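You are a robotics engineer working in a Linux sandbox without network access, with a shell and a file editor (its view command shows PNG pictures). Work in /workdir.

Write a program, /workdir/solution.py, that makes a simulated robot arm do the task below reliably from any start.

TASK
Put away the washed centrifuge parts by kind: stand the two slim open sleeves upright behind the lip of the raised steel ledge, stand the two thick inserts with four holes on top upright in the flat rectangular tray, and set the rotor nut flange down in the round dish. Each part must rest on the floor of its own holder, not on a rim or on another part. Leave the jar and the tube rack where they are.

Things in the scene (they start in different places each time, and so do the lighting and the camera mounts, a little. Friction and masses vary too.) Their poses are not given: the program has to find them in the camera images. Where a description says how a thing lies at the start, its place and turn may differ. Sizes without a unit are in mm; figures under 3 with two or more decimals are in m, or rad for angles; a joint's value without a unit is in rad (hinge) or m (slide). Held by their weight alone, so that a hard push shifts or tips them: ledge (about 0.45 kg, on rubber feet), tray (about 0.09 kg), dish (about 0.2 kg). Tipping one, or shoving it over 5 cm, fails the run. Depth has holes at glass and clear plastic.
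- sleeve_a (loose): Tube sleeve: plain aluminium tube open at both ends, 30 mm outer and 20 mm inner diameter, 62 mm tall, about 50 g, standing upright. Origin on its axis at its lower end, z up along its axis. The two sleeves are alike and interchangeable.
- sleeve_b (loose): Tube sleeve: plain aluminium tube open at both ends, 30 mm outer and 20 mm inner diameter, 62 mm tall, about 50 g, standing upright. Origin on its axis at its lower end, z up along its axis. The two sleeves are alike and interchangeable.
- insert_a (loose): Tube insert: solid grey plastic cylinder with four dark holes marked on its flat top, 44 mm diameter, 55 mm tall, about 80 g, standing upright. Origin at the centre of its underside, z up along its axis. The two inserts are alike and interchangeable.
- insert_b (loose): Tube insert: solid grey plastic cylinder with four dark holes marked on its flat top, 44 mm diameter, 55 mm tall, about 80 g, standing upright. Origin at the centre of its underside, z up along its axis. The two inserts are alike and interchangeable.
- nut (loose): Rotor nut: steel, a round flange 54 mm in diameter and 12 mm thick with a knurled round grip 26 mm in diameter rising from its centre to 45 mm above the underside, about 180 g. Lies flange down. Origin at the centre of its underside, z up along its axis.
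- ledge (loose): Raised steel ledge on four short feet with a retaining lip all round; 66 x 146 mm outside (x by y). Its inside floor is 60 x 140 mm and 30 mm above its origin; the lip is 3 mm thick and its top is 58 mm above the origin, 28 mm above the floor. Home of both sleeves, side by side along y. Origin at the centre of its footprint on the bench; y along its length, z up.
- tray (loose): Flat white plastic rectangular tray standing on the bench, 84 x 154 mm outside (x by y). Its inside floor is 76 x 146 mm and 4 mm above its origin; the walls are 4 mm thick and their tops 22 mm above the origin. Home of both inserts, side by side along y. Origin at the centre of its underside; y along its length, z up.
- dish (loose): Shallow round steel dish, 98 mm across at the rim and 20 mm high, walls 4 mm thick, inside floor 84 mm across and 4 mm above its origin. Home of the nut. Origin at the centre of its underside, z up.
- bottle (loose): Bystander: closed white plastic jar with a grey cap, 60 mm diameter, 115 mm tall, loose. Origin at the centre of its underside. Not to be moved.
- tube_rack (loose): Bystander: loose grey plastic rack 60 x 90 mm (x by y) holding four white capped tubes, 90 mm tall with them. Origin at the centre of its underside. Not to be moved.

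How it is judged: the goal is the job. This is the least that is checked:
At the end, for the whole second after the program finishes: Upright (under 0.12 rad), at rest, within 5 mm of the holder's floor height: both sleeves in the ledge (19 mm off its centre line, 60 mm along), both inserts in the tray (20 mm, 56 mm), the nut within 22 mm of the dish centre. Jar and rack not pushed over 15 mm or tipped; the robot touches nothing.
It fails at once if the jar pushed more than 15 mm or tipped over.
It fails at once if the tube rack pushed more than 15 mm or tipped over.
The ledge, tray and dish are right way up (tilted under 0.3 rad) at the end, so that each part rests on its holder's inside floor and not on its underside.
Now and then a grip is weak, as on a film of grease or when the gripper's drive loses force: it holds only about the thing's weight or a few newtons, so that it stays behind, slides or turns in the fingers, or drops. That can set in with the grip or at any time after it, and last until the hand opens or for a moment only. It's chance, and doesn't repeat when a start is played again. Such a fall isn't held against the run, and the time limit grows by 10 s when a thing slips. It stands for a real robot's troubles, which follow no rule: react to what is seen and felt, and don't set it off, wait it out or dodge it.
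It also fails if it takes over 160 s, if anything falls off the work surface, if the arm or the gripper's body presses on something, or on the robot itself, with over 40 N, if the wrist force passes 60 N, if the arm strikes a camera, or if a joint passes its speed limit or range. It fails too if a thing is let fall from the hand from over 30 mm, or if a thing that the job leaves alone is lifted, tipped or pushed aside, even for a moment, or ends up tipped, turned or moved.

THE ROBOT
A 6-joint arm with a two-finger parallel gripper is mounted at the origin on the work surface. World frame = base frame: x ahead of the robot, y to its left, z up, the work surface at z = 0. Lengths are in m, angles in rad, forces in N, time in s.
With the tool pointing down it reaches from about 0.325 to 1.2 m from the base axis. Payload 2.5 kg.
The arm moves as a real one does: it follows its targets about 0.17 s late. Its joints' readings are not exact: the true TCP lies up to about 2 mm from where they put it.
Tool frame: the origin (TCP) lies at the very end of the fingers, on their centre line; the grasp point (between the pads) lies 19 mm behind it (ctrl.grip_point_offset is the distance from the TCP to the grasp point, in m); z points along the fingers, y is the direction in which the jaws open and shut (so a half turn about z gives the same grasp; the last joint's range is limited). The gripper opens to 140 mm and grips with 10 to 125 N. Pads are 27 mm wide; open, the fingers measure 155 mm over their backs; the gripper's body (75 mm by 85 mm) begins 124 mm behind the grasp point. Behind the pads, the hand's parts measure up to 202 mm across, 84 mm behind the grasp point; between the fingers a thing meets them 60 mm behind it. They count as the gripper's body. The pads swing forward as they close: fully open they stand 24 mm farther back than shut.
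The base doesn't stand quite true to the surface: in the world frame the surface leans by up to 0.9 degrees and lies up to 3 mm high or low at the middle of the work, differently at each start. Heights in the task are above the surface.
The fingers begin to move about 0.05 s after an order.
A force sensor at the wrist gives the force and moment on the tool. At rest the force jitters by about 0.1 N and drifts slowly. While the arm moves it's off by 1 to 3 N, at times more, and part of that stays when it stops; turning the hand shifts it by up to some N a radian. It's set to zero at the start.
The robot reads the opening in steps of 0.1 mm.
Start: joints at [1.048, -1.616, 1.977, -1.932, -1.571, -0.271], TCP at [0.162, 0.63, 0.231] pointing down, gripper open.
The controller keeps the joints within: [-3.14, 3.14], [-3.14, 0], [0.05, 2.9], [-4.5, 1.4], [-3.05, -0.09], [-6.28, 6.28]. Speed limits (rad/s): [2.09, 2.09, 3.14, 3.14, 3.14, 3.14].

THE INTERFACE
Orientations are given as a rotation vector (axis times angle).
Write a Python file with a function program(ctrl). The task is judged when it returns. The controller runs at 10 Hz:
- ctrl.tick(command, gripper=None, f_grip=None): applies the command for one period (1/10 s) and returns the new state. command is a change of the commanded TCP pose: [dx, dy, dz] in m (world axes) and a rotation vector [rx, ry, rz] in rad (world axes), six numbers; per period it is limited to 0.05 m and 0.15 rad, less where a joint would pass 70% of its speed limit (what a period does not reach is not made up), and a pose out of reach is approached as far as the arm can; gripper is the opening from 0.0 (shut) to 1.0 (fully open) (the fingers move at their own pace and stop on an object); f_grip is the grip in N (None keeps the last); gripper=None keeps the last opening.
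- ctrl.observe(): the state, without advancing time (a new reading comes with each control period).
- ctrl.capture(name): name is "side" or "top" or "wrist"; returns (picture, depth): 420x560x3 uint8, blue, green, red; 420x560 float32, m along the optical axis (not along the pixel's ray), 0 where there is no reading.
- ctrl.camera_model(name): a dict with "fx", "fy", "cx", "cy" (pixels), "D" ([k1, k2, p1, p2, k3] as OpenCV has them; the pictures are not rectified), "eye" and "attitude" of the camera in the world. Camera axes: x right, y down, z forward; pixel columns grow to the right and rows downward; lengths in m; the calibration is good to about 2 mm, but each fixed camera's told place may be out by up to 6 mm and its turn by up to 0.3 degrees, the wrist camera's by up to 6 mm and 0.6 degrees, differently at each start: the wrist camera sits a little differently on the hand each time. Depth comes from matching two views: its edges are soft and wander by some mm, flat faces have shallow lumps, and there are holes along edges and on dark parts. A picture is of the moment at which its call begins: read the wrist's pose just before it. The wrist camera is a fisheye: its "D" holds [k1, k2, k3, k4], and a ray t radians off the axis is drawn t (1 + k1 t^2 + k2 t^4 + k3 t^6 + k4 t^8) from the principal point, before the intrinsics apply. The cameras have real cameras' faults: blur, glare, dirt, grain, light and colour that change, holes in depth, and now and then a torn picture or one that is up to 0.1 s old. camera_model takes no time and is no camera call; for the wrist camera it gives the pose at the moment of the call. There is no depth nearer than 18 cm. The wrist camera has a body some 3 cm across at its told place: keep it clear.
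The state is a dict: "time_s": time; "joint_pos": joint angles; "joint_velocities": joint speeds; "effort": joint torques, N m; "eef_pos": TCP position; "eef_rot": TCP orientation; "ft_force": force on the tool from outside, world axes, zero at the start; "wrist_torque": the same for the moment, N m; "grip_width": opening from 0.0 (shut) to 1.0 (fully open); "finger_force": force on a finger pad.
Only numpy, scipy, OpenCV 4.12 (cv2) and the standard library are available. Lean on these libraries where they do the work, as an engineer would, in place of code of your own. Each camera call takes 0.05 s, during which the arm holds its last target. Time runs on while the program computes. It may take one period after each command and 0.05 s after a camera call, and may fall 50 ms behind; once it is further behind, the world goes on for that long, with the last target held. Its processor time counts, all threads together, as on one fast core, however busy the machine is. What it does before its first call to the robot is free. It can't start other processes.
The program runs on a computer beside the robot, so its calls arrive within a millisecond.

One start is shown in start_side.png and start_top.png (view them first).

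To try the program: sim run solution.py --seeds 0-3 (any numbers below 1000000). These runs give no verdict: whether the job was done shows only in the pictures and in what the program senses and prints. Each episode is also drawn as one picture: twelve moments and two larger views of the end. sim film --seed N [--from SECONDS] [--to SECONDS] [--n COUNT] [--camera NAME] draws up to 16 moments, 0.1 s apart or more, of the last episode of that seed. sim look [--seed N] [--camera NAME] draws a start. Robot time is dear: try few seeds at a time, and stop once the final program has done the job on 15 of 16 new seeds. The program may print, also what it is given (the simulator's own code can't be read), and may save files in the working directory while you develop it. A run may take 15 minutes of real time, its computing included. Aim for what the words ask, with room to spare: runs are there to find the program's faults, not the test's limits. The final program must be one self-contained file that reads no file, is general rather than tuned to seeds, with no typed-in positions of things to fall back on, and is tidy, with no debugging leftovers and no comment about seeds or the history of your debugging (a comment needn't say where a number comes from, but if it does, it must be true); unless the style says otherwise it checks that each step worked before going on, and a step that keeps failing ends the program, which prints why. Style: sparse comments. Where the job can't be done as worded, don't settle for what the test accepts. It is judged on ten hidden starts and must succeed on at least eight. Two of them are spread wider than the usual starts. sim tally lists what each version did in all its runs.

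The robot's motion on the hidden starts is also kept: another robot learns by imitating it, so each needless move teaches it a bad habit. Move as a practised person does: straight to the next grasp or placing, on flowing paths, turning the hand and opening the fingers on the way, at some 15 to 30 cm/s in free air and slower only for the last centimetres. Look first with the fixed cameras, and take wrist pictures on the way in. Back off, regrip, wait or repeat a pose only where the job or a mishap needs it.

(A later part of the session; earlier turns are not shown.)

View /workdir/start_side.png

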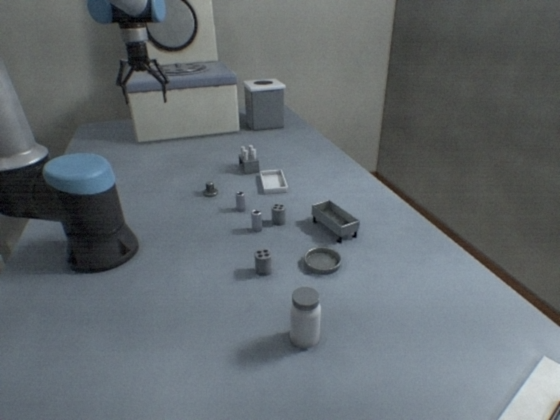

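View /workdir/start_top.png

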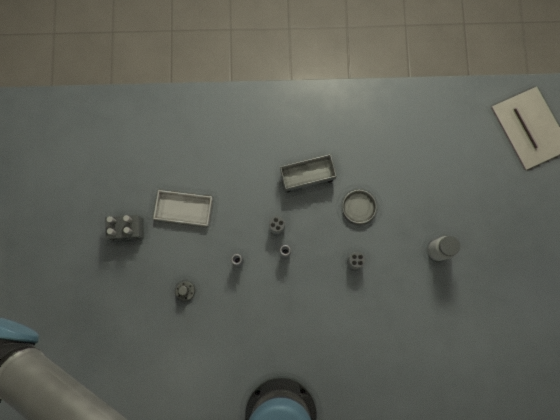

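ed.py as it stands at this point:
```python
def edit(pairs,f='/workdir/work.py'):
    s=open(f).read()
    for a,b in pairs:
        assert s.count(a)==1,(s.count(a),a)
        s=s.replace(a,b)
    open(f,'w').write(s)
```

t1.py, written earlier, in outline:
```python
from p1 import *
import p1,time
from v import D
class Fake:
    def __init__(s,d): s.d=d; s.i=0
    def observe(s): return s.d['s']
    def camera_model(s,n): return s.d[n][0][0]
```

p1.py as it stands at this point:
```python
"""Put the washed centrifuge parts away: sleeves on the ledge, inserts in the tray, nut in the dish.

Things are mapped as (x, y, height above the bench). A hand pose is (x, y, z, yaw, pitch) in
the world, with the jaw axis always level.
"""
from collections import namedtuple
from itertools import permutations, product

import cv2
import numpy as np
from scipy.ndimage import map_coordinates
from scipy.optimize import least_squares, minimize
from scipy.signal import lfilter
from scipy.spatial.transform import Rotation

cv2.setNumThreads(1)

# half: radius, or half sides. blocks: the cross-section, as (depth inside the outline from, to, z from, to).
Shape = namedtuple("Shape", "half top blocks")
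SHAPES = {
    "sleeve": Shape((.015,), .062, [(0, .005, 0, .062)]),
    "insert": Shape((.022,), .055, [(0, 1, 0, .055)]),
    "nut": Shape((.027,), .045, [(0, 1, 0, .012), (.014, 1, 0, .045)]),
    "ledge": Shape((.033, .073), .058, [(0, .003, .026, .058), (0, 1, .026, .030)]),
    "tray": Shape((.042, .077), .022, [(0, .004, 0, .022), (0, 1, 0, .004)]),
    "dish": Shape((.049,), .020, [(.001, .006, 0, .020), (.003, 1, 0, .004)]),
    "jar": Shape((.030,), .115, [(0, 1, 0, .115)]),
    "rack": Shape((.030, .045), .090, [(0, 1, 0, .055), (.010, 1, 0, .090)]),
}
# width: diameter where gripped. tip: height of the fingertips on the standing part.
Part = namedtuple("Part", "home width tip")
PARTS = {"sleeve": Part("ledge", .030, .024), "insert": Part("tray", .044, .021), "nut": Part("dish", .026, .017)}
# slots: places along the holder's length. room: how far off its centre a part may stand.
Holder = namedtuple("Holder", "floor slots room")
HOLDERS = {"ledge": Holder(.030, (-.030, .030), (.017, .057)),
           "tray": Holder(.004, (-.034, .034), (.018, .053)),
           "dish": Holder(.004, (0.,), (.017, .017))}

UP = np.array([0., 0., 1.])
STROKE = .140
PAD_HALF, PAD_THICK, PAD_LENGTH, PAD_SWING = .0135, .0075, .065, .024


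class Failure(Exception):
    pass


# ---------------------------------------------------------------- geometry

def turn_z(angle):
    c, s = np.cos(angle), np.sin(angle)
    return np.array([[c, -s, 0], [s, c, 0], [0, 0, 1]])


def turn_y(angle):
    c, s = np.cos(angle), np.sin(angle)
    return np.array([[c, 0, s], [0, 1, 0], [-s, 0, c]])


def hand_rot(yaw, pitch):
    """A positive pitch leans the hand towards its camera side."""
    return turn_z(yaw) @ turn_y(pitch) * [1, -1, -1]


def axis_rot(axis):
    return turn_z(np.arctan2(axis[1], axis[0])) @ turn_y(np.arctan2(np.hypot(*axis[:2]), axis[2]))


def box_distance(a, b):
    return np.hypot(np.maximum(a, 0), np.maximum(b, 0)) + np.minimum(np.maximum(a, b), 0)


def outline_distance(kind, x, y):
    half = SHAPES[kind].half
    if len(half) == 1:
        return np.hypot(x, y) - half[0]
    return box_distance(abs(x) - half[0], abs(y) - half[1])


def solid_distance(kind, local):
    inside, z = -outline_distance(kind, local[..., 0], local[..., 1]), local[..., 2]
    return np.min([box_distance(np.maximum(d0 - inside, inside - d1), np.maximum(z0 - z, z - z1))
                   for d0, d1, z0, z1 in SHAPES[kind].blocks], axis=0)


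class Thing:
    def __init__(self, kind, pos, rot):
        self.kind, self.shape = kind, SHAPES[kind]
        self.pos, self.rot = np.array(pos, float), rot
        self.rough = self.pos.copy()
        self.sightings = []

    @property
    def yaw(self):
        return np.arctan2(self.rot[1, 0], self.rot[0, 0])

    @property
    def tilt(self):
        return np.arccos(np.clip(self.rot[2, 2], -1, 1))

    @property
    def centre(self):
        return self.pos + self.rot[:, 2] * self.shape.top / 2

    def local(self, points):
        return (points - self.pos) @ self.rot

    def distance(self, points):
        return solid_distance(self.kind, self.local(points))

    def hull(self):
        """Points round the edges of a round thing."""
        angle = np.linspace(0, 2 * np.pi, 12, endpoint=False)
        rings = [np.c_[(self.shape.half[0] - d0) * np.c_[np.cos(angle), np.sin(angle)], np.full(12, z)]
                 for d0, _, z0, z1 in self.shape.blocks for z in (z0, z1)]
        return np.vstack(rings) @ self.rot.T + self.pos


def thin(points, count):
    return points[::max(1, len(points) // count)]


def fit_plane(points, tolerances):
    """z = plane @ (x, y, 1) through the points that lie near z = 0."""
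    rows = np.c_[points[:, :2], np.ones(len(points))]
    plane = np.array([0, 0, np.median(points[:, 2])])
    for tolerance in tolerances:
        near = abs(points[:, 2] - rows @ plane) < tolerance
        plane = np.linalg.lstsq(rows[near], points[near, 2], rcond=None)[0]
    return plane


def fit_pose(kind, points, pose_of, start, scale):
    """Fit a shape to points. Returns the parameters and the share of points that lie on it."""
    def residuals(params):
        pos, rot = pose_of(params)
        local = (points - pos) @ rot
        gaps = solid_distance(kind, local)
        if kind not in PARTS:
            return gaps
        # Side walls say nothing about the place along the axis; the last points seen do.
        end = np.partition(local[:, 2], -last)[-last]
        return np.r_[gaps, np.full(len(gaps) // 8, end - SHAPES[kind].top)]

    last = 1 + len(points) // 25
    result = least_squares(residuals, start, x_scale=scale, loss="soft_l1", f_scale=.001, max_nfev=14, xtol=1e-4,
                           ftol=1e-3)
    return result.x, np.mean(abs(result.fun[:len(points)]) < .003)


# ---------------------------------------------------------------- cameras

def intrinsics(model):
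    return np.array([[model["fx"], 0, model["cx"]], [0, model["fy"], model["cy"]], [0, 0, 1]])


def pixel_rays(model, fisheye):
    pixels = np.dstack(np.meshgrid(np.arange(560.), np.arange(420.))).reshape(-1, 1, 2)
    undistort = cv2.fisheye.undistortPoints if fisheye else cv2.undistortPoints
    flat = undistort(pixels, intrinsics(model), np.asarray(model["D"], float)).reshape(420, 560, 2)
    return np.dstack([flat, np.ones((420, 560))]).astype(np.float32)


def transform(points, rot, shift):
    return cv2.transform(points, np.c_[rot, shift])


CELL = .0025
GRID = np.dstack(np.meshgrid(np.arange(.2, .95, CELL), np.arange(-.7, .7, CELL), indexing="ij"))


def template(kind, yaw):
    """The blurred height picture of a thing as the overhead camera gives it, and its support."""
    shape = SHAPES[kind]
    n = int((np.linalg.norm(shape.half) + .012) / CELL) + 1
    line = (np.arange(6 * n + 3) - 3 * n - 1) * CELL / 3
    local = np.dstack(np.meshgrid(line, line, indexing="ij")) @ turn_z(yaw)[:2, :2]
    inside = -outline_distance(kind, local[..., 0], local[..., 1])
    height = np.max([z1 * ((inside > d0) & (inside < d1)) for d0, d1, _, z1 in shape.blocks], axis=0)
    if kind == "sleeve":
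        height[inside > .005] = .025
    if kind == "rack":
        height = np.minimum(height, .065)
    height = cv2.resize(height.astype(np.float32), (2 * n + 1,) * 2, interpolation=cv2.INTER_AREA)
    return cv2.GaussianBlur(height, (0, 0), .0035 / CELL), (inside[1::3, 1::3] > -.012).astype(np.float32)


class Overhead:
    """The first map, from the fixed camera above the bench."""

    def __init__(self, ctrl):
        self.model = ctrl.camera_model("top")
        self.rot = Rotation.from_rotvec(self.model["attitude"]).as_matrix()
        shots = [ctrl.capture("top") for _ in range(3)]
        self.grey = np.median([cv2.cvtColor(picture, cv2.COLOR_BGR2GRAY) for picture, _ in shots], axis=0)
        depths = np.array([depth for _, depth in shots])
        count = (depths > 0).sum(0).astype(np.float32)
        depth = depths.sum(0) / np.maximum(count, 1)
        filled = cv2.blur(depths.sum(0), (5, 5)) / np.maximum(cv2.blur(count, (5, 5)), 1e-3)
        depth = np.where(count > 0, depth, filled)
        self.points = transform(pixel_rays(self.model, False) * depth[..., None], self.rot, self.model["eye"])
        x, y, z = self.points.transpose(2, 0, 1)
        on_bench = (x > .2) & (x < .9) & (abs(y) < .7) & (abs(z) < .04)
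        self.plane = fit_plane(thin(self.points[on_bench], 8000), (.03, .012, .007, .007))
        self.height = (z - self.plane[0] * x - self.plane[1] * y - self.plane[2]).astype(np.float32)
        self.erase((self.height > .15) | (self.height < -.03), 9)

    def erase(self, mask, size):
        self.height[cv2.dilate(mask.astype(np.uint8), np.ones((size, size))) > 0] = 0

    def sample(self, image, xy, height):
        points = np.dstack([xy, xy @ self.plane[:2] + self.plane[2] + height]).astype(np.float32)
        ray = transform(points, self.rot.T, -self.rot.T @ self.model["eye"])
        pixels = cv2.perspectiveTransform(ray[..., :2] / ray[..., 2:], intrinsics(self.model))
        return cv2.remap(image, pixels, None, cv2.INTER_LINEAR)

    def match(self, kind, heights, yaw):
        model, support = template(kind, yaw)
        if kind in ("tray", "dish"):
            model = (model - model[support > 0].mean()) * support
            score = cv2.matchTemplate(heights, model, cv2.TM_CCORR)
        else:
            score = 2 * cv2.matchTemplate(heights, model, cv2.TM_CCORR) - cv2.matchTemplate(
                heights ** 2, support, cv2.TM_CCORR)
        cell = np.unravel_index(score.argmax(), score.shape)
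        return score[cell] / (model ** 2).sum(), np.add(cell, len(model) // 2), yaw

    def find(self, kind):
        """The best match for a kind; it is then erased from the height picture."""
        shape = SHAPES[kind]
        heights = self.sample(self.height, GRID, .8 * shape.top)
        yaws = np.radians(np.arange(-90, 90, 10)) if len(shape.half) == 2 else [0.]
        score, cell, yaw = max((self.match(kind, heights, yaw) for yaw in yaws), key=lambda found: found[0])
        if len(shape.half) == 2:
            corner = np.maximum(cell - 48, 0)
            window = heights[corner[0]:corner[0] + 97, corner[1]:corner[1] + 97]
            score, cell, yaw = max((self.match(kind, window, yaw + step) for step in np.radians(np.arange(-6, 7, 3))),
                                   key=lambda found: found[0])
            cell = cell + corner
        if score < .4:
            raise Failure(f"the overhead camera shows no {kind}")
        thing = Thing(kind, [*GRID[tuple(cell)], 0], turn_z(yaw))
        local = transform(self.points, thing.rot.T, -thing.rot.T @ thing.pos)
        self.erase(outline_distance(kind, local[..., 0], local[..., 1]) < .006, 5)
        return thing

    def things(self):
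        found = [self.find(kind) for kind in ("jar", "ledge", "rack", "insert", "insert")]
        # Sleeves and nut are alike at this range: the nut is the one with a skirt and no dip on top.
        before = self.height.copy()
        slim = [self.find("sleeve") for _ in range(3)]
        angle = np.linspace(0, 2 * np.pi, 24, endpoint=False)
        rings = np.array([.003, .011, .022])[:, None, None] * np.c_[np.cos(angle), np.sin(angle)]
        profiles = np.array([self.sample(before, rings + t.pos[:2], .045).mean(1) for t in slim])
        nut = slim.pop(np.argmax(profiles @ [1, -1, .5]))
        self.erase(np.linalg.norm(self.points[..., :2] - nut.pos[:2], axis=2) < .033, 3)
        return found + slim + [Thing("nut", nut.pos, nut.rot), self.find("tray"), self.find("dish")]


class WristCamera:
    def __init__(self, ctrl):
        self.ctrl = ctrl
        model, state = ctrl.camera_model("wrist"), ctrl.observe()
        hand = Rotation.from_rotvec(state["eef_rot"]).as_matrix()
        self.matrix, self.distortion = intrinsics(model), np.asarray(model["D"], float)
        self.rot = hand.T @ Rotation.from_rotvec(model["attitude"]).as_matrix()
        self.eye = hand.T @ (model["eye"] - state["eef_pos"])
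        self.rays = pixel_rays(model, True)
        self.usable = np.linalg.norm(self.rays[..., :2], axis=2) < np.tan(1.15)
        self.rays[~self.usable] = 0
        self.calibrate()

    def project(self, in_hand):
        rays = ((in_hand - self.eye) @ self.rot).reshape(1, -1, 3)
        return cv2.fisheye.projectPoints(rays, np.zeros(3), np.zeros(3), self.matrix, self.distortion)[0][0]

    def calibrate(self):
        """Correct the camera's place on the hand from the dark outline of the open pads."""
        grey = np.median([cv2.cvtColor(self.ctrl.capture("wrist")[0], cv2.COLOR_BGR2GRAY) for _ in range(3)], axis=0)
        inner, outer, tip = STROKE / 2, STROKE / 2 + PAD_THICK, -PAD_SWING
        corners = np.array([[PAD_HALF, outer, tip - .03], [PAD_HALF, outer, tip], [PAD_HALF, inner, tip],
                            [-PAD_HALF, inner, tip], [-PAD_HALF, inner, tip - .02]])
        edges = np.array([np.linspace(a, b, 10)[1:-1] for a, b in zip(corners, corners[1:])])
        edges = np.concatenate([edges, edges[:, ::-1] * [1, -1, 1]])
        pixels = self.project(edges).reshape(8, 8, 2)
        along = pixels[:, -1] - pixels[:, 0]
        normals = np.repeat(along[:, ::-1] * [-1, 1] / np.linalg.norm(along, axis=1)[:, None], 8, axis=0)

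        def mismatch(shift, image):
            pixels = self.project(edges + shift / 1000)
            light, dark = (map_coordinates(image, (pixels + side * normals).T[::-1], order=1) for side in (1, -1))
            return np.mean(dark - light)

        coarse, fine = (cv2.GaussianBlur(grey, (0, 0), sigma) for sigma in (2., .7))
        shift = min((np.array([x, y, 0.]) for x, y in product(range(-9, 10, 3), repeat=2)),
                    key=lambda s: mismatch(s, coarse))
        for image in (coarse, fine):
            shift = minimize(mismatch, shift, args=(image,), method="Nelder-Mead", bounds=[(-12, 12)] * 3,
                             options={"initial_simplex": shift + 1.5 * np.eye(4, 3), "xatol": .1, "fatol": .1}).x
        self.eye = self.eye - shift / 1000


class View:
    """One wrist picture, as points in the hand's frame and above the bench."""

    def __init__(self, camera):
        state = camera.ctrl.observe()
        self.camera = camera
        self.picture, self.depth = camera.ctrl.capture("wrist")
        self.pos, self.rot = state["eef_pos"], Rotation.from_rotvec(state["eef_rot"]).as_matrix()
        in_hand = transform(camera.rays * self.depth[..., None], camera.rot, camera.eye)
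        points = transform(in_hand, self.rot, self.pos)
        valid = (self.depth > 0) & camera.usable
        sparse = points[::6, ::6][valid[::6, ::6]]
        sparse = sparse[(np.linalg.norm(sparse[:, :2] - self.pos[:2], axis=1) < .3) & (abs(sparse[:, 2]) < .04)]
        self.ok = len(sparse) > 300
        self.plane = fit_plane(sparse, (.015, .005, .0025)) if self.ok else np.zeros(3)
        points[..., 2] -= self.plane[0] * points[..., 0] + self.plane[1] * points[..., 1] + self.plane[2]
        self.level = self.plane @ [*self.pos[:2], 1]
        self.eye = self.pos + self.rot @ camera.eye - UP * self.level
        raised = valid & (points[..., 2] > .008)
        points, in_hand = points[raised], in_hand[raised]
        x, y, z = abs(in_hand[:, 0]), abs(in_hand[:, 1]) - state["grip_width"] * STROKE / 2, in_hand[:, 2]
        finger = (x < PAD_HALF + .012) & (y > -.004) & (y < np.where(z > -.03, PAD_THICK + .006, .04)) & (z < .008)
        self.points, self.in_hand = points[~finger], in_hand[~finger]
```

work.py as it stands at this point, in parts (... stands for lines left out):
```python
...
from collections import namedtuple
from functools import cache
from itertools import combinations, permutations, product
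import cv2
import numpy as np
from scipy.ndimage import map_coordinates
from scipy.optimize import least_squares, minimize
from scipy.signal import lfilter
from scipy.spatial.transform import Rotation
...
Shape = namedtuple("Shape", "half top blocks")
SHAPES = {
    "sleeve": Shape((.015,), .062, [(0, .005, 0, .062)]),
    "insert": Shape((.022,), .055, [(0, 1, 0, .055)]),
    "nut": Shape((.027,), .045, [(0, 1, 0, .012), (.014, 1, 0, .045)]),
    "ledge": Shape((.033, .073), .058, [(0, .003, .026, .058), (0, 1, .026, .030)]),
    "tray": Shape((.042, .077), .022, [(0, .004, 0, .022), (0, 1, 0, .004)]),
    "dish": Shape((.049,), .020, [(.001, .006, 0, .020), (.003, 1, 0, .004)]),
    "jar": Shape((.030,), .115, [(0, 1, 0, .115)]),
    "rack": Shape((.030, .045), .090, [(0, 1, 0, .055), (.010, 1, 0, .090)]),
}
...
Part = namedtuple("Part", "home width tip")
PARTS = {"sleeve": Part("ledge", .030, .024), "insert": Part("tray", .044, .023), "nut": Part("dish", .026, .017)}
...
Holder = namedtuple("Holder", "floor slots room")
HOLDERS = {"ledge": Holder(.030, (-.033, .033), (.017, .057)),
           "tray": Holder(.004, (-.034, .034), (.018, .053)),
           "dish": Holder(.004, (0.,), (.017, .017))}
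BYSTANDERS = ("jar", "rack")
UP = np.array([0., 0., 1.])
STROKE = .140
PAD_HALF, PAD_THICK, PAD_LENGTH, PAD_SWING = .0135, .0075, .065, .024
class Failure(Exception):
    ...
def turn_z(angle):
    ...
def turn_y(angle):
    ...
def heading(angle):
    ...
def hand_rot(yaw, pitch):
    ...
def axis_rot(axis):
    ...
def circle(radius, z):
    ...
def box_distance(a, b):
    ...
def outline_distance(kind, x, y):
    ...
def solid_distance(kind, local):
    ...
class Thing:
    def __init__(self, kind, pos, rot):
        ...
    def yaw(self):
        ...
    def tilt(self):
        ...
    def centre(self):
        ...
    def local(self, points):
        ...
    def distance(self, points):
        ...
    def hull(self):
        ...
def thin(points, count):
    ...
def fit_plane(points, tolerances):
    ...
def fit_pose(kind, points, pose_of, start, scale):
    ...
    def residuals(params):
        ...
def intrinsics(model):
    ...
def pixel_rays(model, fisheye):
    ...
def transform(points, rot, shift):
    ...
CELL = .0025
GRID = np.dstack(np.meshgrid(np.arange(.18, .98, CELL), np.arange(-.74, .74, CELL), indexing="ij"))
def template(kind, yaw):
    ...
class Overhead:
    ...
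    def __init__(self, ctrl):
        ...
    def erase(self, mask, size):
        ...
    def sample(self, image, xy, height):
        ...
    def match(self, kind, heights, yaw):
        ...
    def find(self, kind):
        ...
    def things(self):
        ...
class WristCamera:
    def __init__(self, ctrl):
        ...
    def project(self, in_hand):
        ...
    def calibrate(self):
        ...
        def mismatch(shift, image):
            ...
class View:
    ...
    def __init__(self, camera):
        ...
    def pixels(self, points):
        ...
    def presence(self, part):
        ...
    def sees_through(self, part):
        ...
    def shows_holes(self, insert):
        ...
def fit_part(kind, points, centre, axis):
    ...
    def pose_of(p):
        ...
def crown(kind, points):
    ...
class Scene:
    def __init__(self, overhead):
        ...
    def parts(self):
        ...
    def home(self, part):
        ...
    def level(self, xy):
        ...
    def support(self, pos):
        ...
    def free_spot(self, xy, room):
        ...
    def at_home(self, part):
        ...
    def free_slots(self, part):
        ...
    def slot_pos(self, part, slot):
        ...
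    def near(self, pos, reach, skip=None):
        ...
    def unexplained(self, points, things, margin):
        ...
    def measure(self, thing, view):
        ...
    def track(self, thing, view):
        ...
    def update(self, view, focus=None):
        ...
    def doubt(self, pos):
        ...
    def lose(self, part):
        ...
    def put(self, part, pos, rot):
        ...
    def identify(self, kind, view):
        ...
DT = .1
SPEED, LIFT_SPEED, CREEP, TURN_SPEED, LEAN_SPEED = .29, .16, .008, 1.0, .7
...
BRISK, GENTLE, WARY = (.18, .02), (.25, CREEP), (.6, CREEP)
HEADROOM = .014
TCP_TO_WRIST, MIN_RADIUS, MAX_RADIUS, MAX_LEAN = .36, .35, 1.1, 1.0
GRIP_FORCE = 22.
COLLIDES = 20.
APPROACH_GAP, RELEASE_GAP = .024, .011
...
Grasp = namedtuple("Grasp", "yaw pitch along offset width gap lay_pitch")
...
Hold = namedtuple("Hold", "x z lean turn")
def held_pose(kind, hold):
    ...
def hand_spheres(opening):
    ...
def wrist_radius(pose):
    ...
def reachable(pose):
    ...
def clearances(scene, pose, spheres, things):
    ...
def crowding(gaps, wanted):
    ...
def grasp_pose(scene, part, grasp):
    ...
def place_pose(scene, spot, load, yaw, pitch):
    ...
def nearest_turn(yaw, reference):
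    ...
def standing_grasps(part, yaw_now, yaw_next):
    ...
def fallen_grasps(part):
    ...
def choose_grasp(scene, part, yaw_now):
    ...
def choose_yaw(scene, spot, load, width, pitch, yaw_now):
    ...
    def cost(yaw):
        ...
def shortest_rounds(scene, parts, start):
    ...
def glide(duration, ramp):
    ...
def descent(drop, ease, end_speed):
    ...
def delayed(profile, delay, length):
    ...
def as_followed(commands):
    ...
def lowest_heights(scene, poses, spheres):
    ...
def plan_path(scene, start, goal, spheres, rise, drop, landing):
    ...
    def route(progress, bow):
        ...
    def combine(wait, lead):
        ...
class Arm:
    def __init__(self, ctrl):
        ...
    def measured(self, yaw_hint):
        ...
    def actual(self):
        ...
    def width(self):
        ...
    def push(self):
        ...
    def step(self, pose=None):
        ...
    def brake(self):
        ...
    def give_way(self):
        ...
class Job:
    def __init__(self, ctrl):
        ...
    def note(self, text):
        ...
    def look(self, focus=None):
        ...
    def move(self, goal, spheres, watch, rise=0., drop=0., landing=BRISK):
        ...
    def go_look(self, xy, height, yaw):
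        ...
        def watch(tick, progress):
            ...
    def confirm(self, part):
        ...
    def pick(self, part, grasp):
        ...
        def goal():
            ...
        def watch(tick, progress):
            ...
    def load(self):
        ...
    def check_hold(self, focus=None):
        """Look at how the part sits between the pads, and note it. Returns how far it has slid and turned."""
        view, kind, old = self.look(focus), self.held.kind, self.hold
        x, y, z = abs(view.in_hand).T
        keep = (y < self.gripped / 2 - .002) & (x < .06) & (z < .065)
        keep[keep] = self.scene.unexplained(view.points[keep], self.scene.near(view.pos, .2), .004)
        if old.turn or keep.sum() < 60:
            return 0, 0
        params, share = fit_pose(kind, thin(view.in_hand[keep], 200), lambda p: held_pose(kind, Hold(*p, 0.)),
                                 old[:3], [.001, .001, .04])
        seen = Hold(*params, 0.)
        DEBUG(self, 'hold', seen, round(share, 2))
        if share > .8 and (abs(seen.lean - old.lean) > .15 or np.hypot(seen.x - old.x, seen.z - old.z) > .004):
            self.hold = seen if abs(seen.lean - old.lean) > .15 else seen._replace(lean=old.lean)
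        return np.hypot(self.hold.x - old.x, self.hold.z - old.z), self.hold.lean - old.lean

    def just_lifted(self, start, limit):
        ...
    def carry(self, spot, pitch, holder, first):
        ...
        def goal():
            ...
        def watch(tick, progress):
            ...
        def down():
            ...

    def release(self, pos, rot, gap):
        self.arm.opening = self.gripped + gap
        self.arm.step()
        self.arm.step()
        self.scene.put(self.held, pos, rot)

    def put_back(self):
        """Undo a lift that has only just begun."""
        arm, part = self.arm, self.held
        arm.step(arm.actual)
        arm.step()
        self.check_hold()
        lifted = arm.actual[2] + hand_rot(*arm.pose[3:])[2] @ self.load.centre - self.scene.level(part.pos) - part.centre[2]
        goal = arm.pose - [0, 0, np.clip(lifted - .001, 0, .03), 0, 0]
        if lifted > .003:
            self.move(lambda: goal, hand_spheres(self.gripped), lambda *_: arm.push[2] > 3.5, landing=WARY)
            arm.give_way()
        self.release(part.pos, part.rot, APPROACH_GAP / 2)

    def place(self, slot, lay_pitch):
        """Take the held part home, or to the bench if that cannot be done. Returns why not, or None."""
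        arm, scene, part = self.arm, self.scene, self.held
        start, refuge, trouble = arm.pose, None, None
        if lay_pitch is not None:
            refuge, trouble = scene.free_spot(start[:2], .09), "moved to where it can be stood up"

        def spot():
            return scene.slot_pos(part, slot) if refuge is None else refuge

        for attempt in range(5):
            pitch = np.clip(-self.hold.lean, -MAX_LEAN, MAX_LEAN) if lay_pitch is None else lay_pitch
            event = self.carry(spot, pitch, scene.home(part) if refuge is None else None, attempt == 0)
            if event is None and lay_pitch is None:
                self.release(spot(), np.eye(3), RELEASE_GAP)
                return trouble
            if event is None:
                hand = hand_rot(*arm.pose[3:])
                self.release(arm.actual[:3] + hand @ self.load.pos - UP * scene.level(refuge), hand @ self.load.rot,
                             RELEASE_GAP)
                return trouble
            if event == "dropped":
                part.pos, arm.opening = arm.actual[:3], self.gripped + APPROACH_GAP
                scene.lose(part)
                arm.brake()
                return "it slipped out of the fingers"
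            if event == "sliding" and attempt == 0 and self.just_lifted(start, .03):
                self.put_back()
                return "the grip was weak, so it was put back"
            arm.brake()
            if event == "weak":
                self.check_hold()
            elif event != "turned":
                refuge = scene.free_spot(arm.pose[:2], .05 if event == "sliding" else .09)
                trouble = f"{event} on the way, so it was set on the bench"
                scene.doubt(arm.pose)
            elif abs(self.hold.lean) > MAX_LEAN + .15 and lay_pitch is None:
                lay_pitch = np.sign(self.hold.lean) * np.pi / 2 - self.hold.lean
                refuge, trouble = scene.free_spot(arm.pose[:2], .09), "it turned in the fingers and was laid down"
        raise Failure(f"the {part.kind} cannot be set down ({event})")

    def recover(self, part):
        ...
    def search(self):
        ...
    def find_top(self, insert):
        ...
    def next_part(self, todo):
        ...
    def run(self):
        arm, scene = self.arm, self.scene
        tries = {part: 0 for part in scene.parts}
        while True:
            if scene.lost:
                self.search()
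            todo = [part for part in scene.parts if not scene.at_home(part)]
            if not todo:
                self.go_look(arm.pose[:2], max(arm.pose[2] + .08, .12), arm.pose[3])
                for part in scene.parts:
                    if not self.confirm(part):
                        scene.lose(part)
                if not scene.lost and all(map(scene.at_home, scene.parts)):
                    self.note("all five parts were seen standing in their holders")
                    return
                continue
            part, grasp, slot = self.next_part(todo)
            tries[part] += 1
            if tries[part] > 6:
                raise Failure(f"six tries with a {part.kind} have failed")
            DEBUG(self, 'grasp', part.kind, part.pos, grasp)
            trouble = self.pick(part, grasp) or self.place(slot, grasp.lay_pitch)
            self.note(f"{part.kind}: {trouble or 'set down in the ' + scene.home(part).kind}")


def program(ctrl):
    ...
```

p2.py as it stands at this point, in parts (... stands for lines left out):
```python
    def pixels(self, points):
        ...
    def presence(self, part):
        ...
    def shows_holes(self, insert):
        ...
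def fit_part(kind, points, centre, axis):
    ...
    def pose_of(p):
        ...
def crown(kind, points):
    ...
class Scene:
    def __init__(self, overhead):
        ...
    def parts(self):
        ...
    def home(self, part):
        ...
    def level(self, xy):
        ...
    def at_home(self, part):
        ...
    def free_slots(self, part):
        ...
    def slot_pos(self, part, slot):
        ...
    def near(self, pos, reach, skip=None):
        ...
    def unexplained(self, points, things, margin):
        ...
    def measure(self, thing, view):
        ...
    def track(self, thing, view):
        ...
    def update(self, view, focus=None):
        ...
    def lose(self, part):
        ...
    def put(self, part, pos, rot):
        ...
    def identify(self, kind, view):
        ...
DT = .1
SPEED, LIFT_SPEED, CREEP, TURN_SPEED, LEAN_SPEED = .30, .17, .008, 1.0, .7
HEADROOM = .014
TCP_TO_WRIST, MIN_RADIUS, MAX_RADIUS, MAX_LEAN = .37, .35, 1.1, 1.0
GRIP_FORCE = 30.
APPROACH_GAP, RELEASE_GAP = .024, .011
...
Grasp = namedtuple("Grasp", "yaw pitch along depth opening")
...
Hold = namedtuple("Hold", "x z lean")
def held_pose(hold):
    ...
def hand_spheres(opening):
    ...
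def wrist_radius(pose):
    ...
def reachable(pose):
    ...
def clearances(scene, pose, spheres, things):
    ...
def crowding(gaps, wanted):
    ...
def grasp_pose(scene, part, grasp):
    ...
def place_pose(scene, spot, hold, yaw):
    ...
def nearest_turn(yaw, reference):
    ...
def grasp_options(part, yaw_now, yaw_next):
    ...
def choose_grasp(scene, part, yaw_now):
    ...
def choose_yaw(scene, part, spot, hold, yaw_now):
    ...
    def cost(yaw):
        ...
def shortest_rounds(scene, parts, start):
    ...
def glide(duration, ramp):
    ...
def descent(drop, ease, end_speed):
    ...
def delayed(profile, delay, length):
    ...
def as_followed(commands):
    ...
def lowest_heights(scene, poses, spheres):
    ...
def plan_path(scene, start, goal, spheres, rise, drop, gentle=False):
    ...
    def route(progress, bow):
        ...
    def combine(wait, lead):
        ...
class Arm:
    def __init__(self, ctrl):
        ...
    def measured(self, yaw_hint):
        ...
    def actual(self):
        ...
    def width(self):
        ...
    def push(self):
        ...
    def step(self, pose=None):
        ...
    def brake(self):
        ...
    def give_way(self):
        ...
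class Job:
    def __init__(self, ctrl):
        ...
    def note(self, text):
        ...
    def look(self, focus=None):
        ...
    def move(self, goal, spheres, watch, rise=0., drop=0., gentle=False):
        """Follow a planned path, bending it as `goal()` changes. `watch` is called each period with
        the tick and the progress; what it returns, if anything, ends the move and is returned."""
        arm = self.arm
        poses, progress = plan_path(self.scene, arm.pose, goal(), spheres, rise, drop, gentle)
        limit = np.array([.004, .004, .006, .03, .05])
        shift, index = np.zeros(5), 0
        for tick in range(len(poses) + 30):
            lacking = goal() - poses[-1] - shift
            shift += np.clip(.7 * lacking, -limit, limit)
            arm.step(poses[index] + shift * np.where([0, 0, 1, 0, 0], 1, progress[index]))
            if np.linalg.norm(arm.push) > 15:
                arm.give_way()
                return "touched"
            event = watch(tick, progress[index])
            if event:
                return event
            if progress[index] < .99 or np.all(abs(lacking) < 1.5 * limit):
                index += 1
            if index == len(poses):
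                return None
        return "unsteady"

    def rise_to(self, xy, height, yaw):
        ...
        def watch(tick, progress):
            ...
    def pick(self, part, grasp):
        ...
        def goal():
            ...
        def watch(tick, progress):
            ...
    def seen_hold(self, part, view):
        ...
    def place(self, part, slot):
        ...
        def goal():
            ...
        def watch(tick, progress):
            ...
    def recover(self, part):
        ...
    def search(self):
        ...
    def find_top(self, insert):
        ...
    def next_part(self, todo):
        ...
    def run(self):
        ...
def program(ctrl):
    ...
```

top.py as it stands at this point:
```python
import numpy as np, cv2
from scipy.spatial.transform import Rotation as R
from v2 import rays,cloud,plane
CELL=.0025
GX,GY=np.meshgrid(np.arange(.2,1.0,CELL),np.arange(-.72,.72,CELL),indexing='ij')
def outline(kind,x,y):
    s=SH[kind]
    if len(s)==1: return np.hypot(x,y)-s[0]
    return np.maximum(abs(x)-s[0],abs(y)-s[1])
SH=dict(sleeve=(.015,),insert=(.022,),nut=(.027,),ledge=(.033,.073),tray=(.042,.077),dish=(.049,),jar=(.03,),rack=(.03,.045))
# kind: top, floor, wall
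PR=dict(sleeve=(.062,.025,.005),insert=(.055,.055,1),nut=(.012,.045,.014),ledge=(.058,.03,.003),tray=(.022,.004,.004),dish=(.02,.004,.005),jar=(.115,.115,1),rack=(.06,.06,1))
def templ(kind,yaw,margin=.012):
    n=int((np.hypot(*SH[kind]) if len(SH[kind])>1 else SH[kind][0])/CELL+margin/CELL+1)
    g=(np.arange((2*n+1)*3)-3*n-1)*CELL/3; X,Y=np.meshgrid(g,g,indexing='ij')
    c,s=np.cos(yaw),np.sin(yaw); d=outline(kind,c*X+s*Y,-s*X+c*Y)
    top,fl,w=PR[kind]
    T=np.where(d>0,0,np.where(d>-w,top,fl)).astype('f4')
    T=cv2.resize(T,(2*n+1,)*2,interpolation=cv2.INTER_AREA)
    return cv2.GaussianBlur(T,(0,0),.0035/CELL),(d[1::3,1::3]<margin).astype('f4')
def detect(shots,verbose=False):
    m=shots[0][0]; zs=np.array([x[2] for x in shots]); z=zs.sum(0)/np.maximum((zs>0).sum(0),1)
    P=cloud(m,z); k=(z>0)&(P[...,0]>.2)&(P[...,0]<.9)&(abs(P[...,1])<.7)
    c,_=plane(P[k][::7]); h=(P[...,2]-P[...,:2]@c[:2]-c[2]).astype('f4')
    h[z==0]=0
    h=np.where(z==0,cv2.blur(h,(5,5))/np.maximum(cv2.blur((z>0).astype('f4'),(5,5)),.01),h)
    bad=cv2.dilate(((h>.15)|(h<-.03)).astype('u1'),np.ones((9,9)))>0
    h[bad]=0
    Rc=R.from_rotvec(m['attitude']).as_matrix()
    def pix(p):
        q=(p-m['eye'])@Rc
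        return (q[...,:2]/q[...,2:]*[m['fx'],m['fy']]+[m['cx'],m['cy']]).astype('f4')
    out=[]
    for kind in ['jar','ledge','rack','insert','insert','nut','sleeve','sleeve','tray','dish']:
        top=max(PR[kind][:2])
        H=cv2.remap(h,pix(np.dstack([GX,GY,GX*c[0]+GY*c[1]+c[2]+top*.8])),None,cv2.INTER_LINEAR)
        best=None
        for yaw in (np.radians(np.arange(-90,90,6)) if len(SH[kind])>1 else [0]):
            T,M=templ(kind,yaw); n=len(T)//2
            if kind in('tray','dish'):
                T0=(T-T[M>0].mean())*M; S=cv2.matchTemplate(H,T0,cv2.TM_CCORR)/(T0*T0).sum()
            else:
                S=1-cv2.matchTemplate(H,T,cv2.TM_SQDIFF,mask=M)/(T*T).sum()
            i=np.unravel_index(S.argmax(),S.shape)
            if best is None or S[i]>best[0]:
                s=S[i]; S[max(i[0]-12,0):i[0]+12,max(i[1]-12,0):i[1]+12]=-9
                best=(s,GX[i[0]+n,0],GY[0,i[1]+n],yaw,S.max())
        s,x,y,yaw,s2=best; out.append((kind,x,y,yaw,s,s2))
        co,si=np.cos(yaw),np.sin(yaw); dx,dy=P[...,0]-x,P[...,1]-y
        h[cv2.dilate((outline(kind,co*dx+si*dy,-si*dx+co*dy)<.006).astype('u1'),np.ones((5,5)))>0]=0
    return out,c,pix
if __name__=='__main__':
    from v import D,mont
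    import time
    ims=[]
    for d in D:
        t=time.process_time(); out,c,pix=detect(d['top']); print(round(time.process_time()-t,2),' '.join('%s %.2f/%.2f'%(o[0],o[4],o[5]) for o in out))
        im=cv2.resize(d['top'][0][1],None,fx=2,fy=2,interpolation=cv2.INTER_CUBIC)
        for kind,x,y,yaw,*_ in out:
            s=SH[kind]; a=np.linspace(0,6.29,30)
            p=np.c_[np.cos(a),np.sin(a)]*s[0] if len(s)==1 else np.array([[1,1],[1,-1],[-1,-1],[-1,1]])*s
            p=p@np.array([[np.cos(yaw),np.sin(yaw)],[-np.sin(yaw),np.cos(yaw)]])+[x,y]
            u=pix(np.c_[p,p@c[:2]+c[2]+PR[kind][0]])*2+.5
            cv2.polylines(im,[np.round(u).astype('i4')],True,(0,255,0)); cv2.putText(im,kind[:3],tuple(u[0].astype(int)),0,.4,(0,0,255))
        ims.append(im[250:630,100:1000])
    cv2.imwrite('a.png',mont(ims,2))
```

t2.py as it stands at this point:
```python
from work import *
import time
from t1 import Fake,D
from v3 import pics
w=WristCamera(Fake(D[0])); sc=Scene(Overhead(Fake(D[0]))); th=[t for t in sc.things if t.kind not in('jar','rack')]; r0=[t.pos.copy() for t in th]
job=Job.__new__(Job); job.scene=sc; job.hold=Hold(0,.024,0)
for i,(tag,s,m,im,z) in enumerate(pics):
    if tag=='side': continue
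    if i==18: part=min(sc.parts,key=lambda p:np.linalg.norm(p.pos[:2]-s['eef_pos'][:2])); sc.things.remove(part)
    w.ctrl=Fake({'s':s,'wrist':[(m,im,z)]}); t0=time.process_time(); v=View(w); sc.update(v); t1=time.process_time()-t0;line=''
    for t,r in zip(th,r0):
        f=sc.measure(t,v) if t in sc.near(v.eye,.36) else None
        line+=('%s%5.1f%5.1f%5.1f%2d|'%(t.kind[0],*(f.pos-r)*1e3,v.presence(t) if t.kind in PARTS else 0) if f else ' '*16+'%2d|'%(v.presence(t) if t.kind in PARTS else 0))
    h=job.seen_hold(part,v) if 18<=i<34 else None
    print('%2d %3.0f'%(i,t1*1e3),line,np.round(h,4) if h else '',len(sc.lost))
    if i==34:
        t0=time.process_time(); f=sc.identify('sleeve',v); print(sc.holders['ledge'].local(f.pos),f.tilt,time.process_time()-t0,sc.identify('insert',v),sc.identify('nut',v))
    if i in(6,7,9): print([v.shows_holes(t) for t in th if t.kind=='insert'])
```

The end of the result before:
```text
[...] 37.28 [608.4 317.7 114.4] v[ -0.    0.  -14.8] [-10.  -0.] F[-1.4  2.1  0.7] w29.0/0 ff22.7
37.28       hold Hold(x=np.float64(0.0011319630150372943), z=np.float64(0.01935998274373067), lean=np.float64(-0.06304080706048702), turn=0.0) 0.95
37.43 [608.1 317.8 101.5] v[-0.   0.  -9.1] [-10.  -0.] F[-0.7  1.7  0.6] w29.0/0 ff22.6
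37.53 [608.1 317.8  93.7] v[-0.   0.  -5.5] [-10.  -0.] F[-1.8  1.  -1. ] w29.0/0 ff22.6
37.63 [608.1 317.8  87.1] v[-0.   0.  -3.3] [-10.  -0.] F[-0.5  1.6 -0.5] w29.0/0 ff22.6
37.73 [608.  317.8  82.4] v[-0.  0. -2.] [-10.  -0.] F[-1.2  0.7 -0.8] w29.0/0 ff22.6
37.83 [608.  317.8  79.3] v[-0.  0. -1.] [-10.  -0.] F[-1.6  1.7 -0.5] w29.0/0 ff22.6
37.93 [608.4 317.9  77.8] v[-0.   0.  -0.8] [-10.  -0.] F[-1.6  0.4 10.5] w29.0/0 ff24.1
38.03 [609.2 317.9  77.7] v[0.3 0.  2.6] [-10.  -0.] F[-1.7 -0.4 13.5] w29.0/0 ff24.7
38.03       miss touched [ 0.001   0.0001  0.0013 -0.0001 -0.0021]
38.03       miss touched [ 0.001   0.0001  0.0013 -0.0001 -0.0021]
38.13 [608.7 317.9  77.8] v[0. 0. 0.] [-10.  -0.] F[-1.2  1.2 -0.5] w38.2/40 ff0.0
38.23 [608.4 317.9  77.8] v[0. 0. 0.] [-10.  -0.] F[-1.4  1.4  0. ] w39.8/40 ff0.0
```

```bash
cd /workdir; python3 - <<'E'
from ed import edit
edit([("last = 1 + len(points) // 25","last = 1 + len(points) // 80"),
("""        if share > .8 and (abs(seen.lean - old.lean) > .15 or np.hypot(seen.x - old.x, seen.z - old.z) > .004):
            self.hold = seen if abs(seen.lean - old.lean) > .15 else seen._replace(lean=old.lean)
""","""        if share > .8 and abs(seen.lean - old.lean) > .15:
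            self.hold = seen
        elif share > .8 and np.hypot(seen.x - old.x, seen.z - old.z) > (.007 if abs(old.lean) > .1 else .004):
            self.hold = seen._replace(lean=old.lean)
"""),
("[.004, .004, .006, .03, .05]","[.004, .004, .009, .03, .05]"),
("def put_back(self):","def put_back(self, gap):"),("part.rot, APPROACH_GAP / 2)","part.rot, gap)"),("self.put_back()","self.put_back(grasp.gap)"),
("def place(self, slot, lay_pitch):","def place(self, slot, grasp):"),("start, refuge, trouble = arm.pose, None, None","start, lay_pitch, refuge, trouble = arm.pose, grasp.lay_pitch, None, None"),
("self.place(slot, grasp.lay_pitch)","self.place(slot, grasp)"),
('("jar", "ledge", "rack",','("jar", "rack", "ledge",'),
])
E
cat > t3.py <<'E'
from work import *
import glob,lg
from t1 import Fake,D
for d in D:
    o=Overhead(Fake(d)); h0=o.height.copy(); th=o.things(); o.height=h0.copy(); line=''
    for t in th[:5]+th[7:8]+th[5:7]+th[8:]:
        sh=t.shape; yaws=np.radians(np.arange(-90,90,10)) if len(sh.half)==2 else [0.]
        a=max(o.match(t.kind,o.sample(o.height,GRID,.8*sh.top),y)[0] for y in yaws)
        local=transform(o.points,t.rot.T,-t.rot.T@t.pos); o.erase(outline_distance(t.kind,local[...,0],local[...,1])<.006,5)
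        b=max(o.match(t.kind,o.sample(o.height,GRID,.8*sh.top),y)[0] for y in yaws); line+='%s %.2f/%.2f '%(t.kind[0],a,b)
    rings=np.array([circle(r,0)[:,:2] for r in (.003,.011,.016,.022)])
    print(line,[(o.sample(h0,rings+t.pos[:2],.045).mean(1)*1e3).round().astype(int).tolist() for t in th[3:8]])
E
python3 t3.py;  OPENBLAS_NUM_THREADS=1 python3 - <<'E'
import re
s=open('t2.py').read().replace("job.hold=Hold(0,.024,0)","").replace("h=job.seen_hold(part,v) if 18<=i<34 else None","h=None")
exec(s.replace("    print('%2d %3","    if 3<i<18: print('%2d %3"))
E
cat > t4.py <<'E'
from work import *
import time
rng=np.random.default_rng(0); bad=0; mins=[]; sp=[]
def outline(t):
    h=t.shape.half
    return (circle(h[0],0) if len(h)==1 else np.array([[a*h[0],b*h[1],0] for a in np.linspace(-1,1,7) for b in np.linspace(-1,1,11)]))@t.rot.T+t.pos
for n in range(60):
    th=[]
    for k,xr,yr in [('jar',(.35,.65),.58),('rack',(.35,.65),.58),('ledge',(.5,.8),.45),('tray',(.5,.8),.45),('dish',(.5,.8),.45)]+[(k,(.3,.65),.45) for k in ('sleeve','sleeve','insert','insert','nut')]:
        while 1:
            t=Thing(k,[rng.uniform(*xr),rng.uniform(-yr,yr),0],turn_z(rng.uniform(-1.5,1.5)*(len(SHAPES[k].half)-1)))
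            if np.hypot(*t.pos[:2])>.335 and all(outline_distance(u.kind,*u.local(outline(t)).T[:2]).min()>(.03 if u.kind in BYSTANDERS else .012) and np.linalg.norm(u.pos-t.pos)>.06 for u in th): break
        th.append(t)
    class O: plane=np.zeros(3); things=lambda s:th
    sc=Scene(O()); job=Job.__new__(Job); job.scene=sc
    class A: pose=np.array([.162,.63,.231,1.32,0])
    job.arm=A
    def go(goal,sph,rise,drop,land,tag):
        P,pr=plan_path(sc,A.pose,goal,sph,rise,drop,land); P=np.vstack([P,[P[-1]]*5])
        d=np.diff(np.vstack([A.pose,P]),axis=0); sp.append([np.linalg.norm(d[:,:3],axis=1).max(),abs(d[:,3]).max(),-min(map(wrist_radius,P))])
        F=A.pose+lfilter([.05,.55],[1,-.4],P-A.pose,axis=0)
        far=[f for f in F if np.linalg.norm((f-A.pose)[:3])>.01 and np.linalg.norm((f-goal)[:3])>.01]
        mins.append((min(clearances(sc,f,sph,sc.things)[1:].min() for f in far),tag,n)); A.pose=goal
    try:
        for i in range(5):
            part,g,slot=job.next_part([p for p in sc.parts if not sc.at_home(p)])
            go(grasp_pose(sc,part,g),hand_spheres(g.width+g.gap),0,part.shape.top-g.along+.003,BRISK,'pick')
            sc.things.remove(part); load=Thing(part.kind,*held_pose(part.kind,Hold(0,g.along-part.shape.top/2,0,0))); spot=sc.slot_pos(part,slot)
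            yaw,c=choose_yaw(sc,spot,load,g.width,0,A.pose[3]); assert c<COLLIDES,'place'
            go(place_pose(sc,spot,load,yaw,0),np.vstack([hand_spheres(g.width),np.c_[load.hull(),np.full(len(load.hull()),.002)]]),.022,.02,GENTLE,'place'); sc.put(part,spot,np.eye(3))
    except (Failure,AssertionError) as e: print(n,e)
print(sorted(mins)[:12],np.max(sp,0))
E
OPENBLAS_NUM_THREADS=1 python3 t4.py
```

```text
j 0.92/0.71 r 0.95/0.74 l 0.79/0.39 i 0.95/0.93 i 0.93/0.83 n 0.89/0.84 s 0.84/0.84 s 0.84/0.53 t 0.82/0.35 d 0.69/0.23  [[53, 53, 49, 30], [54, 50, 40, 20], [29, 42, 30, 10], [25, 36, 28, 9], [44, 37, 26, 14]]
j 0.90/0.73 r 0.97/0.72 l 0.88/0.37 i 0.98/0.90 i 0.90/0.76 n 0.95/0.84 s 0.90/0.89 s 0.89/0.54 t 0.86/0.36 d 0.66/0.23  [[56, 53, 45, 24], [53, 53, 50, 36], [21, 33, 25, 7], [20, 34, 26, 8], [43, 34, 22, 11]]
j 0.93/0.74 r 0.96/0.73 l 0.85/0.32 i 0.95/0.95 i 0.95/0.81 n 0.92/0.82 s 0.87/0.81 s 0.81/0.50 t 0.83/0.32 d 0.71/0.28  [[53, 52, 48, 30], [57, 58, 52, 33], [24, 37, 26, 8], [29, 38, 29, 10], [48, 37, 25, 14]]
j 0.92/0.73 r 0.94/0.70 l 0.88/0.37 i 0.96/0.95 i 0.95/0.77 n 0.94/0.84 s 0.94/0.87 s 0.87/0.53 t 0.79/0.33 d 0.66/0.20  [[55, 54, 48, 30], [51, 51, 47, 30], [21, 34, 22, 5], [27, 36, 25, 7], [46, 34, 23, 13]]
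j 0.89/0.72 r 0.93/0.73 l 0.92/0.38 i 0.94/0.87 i 0.87/0.78 n 0.95/0.86 s 0.87/0.77 s 0.77/0.53 t 0.76/0.34 d 0.55/0.23  [[55, 54, 48, 34], [56, 55, 52, 38], [31, 35, 23, 8], [21, 35, 30, 11], [41, 29, 17, 8]]
j 0.91/0.71 r 0.93/0.75 l 0.88/0.39 i 0.98/0.96 i 0.96/0.75 n 0.96/0.88 s 0.92/0.84 s 0.84/0.54 t 0.83/0.33 d 0.73/0.24  [[58, 55, 46, 24], [56, 54, 48, 29], [24, 38, 25, 8], [17, 33, 28, 8], [43, 32, 21, 11]]
j 0.90/0.71 r 0.92/0.73 l 0.91/0.35 i 0.97/0.96 i 0.96/0.83 n 0.93/0.81 s 0.80/0.80 s 0.80/0.51 t 0.83/0.40 d 0.74/0.28  [[54, 53, 46, 25], [58, 57, 50, 31], [23, 37, 31, 10], [29, 42, 31, 10], [42, 34, 24, 12]]
j 0.85/0.71 r 0.94/0.73 l 0.88/0.31 i 0.96/0.95 i 0.95/0.80 n 0.92/0.86 s 0.88/0.85 s 0.85/0.45 t 0.68/0.33 d 0.59/0.25  [[53, 52, 45, 27], [50, 50, 44, 28], [15, 31, 24, 6], [30, 39, 28, 9], [43, 31, 20, 10]]
j 0.92/0.73 r 0.95/0.72 l 0.83/0.39 i 0.95/0.94 i 0.94/0.72 n 0.95/0.83 s 0.90/0.90 s 0.90/0.52 t 0.84/0.36 d 0.71/0.19  [[58, 56, 50, 32], [58, 57, 51, 33], [20, 33, 22, 5], [20, 35, 26, 7], [40, 30, 19, 9]]
j 0.90/0.71 r 0.95/0.71 l 0.89/0.38 i 0.97/0.94 i 0.94/0.71 n 0.96/0.85 s 0.97/0.90 s 0.90/0.44 t 0.67/0.40 d 0.75/0.21  [[55, 54, 49, 29], [57, 54, 48, 28], [23, 35, 20, 3], [26, 36, 23, 6], [39, 31, 20, 10]]
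j 0.87/0.75 r 0.95/0.72 l 0.91/0.39 i 0.96/0.92 i 0.92/0.76 n 0.96/0.89 s 0.91/0.89 s 0.89/0.57 t 0.74/0.36 d 0.67/0.22  [[57, 55, 48, 29], [58, 57, 52, 35], [21, 35, 23, 8], [34, 40, 24, 8], [45, 32, 21, 11]]
j 0.89/0.73 r 0.96/0.77 l 0.87/0.29 i 0.97/0.97 i 0.97/0.81 n 0.92/0.89 s 0.92/0.76 s 0.76/0.49 t 0.75/0.40 d 0.65/0.20  [[53, 51, 44, 24], [55, 55, 49, 28], [26, 35, 23, 7], [20, 33, 28, 10], [47, 37, 24, 13]]
 4  48                  0|                 1|i-10.1 -2.9  0.1 1|s -6.1 -0.9 -0.9 1|                 1|n-11.1 -0.7  0.2 1|t -7.6 -3.1  0.0 0|d-12.2 -3.6  0.0 0|  0
 5  47                  0|i-11.5 -2.1  0.3 1|i-11.0 -0.4  0.3 1|s -6.1  1.0 -1.0 1|s -9.5 -2.8 -1.1 1|n-10.1 -1.7  0.0 1|t -6.6 -1.8  0.0 0|d-11.5 -2.3  0.0 0|  0
 6  45                  0|i-11.2 -1.7  0.8 1|i-10.5  0.0  0.2 1|s -6.9  0.1 -1.3 1|s-11.4 -0.2 -0.9 1|n-10.4 -0.2  0.5 1|t -6.9 -2.0  0.0 0|d-11.0 -3.0  0.0 0|  0
[True, True]
 7  62                  0|i -9.4 -1.7  0.6 1|i-10.6 -1.3  0.2 1|s -2.9 -3.6  0.4 1|s -9.8 -1.3 -0.9 1|n-10.1 -3.1  0.1 1|t -6.7 -2.6  0.0 0|d-11.0 -3.6  0.0 0|  0
[True, True]
 9  55                  0|                 0|i-10.4 -3.6  0.2 1|s -6.7 -0.8 -0.5 1|                 0|n -9.2 -3.8  0.1 0|t -7.1 -3.2  0.0 0|d-11.2 -3.3  0.0 0|  0
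[None, True]
11  46                  0|                 0|i -9.9 -1.0  0.2 1|                 0|s -8.4 -1.7 -0.5 1|n -9.4 -2.9  0.1 1|                 0|d -9.7 -3.2  0.0 0|  0
12  54                  0|i-11.5 -1.5  0.4 1|i -9.0 -0.6  0.3 1|                 0|s -9.2 -2.9 -0.8 1|n -8.7 -2.1  0.3 1|                 0|d -9.7 -2.9  0.0 0|  0
13  54                  0|i-10.5 -1.0  0.2 1|i -9.0 -0.6  0.3 1|                 0|s -7.8 -1.6 -0.1 1|n -7.8 -2.4  0.2 1|                 0|d-10.2 -1.4  0.0 0|  0
14  59 l -8.0  3.0  0.0 0|i-10.6 -0.6  0.4 1|                 0|                 0|s -7.5 -0.1 -0.6 1|n -9.4 -0.3 -0.1 1|                 0|d -9.6 -0.9  0.0 0|  0
15  41 l -7.9  3.4  0.0 0|i -4.2 -3.5  5.4 0|                 1|                 1|s -7.4  0.5 -0.8 1|n -7.5  0.3  0.4 1|                 0|d -9.5 -0.2  0.0 0|  0
16  17 l -8.7  2.9  0.0 0|i -9.3  1.6  1.7 0|                 1|                 1|s -7.0  0.7 -0.5 1|n -7.8 -0.1  0.6 1|                 0|d-10.1 -0.0  0.0 0|  0
17  32 l -7.7  2.8  0.0 0|                 0|                 1|                 1|s -7.1 -0.3  0.0 1|n -6.6  0.1  0.8 0|                 0|d -9.6 -1.1  0.0 0|  0
[2.67346699e-05 3.78991008e-03 2.98345666e-02] 0.0 0.062412914000000264 None None
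[(np.float64(0.002957415693481156), 'pick', 54), (np.float64(0.002960648209203165), 'pick', 9), (np.float64(0.002964147435906804), 'pick', 56), (np.float64(0.002966501073190301), 'pick', 35), (np.float64(0.0029778397392503826), 'pick', 38), (np.float64(0.002978512352225668), 'pick', 57), (np.float64(0.002983322115219518), 'pick', 22), (np.float64(0.0029955534485318833), 'pick', 2), (np.float64(0.002999999999999968), 'pick', 28), (np.float64(0.002999999999999975), 'pick', 46), (np.float64(0.0029999999999999784), 'pick', 18), (np.float64(0.0029999999999999923), 'pick', 1)] [ 0.03600327  0.1        -0.33780607]
```

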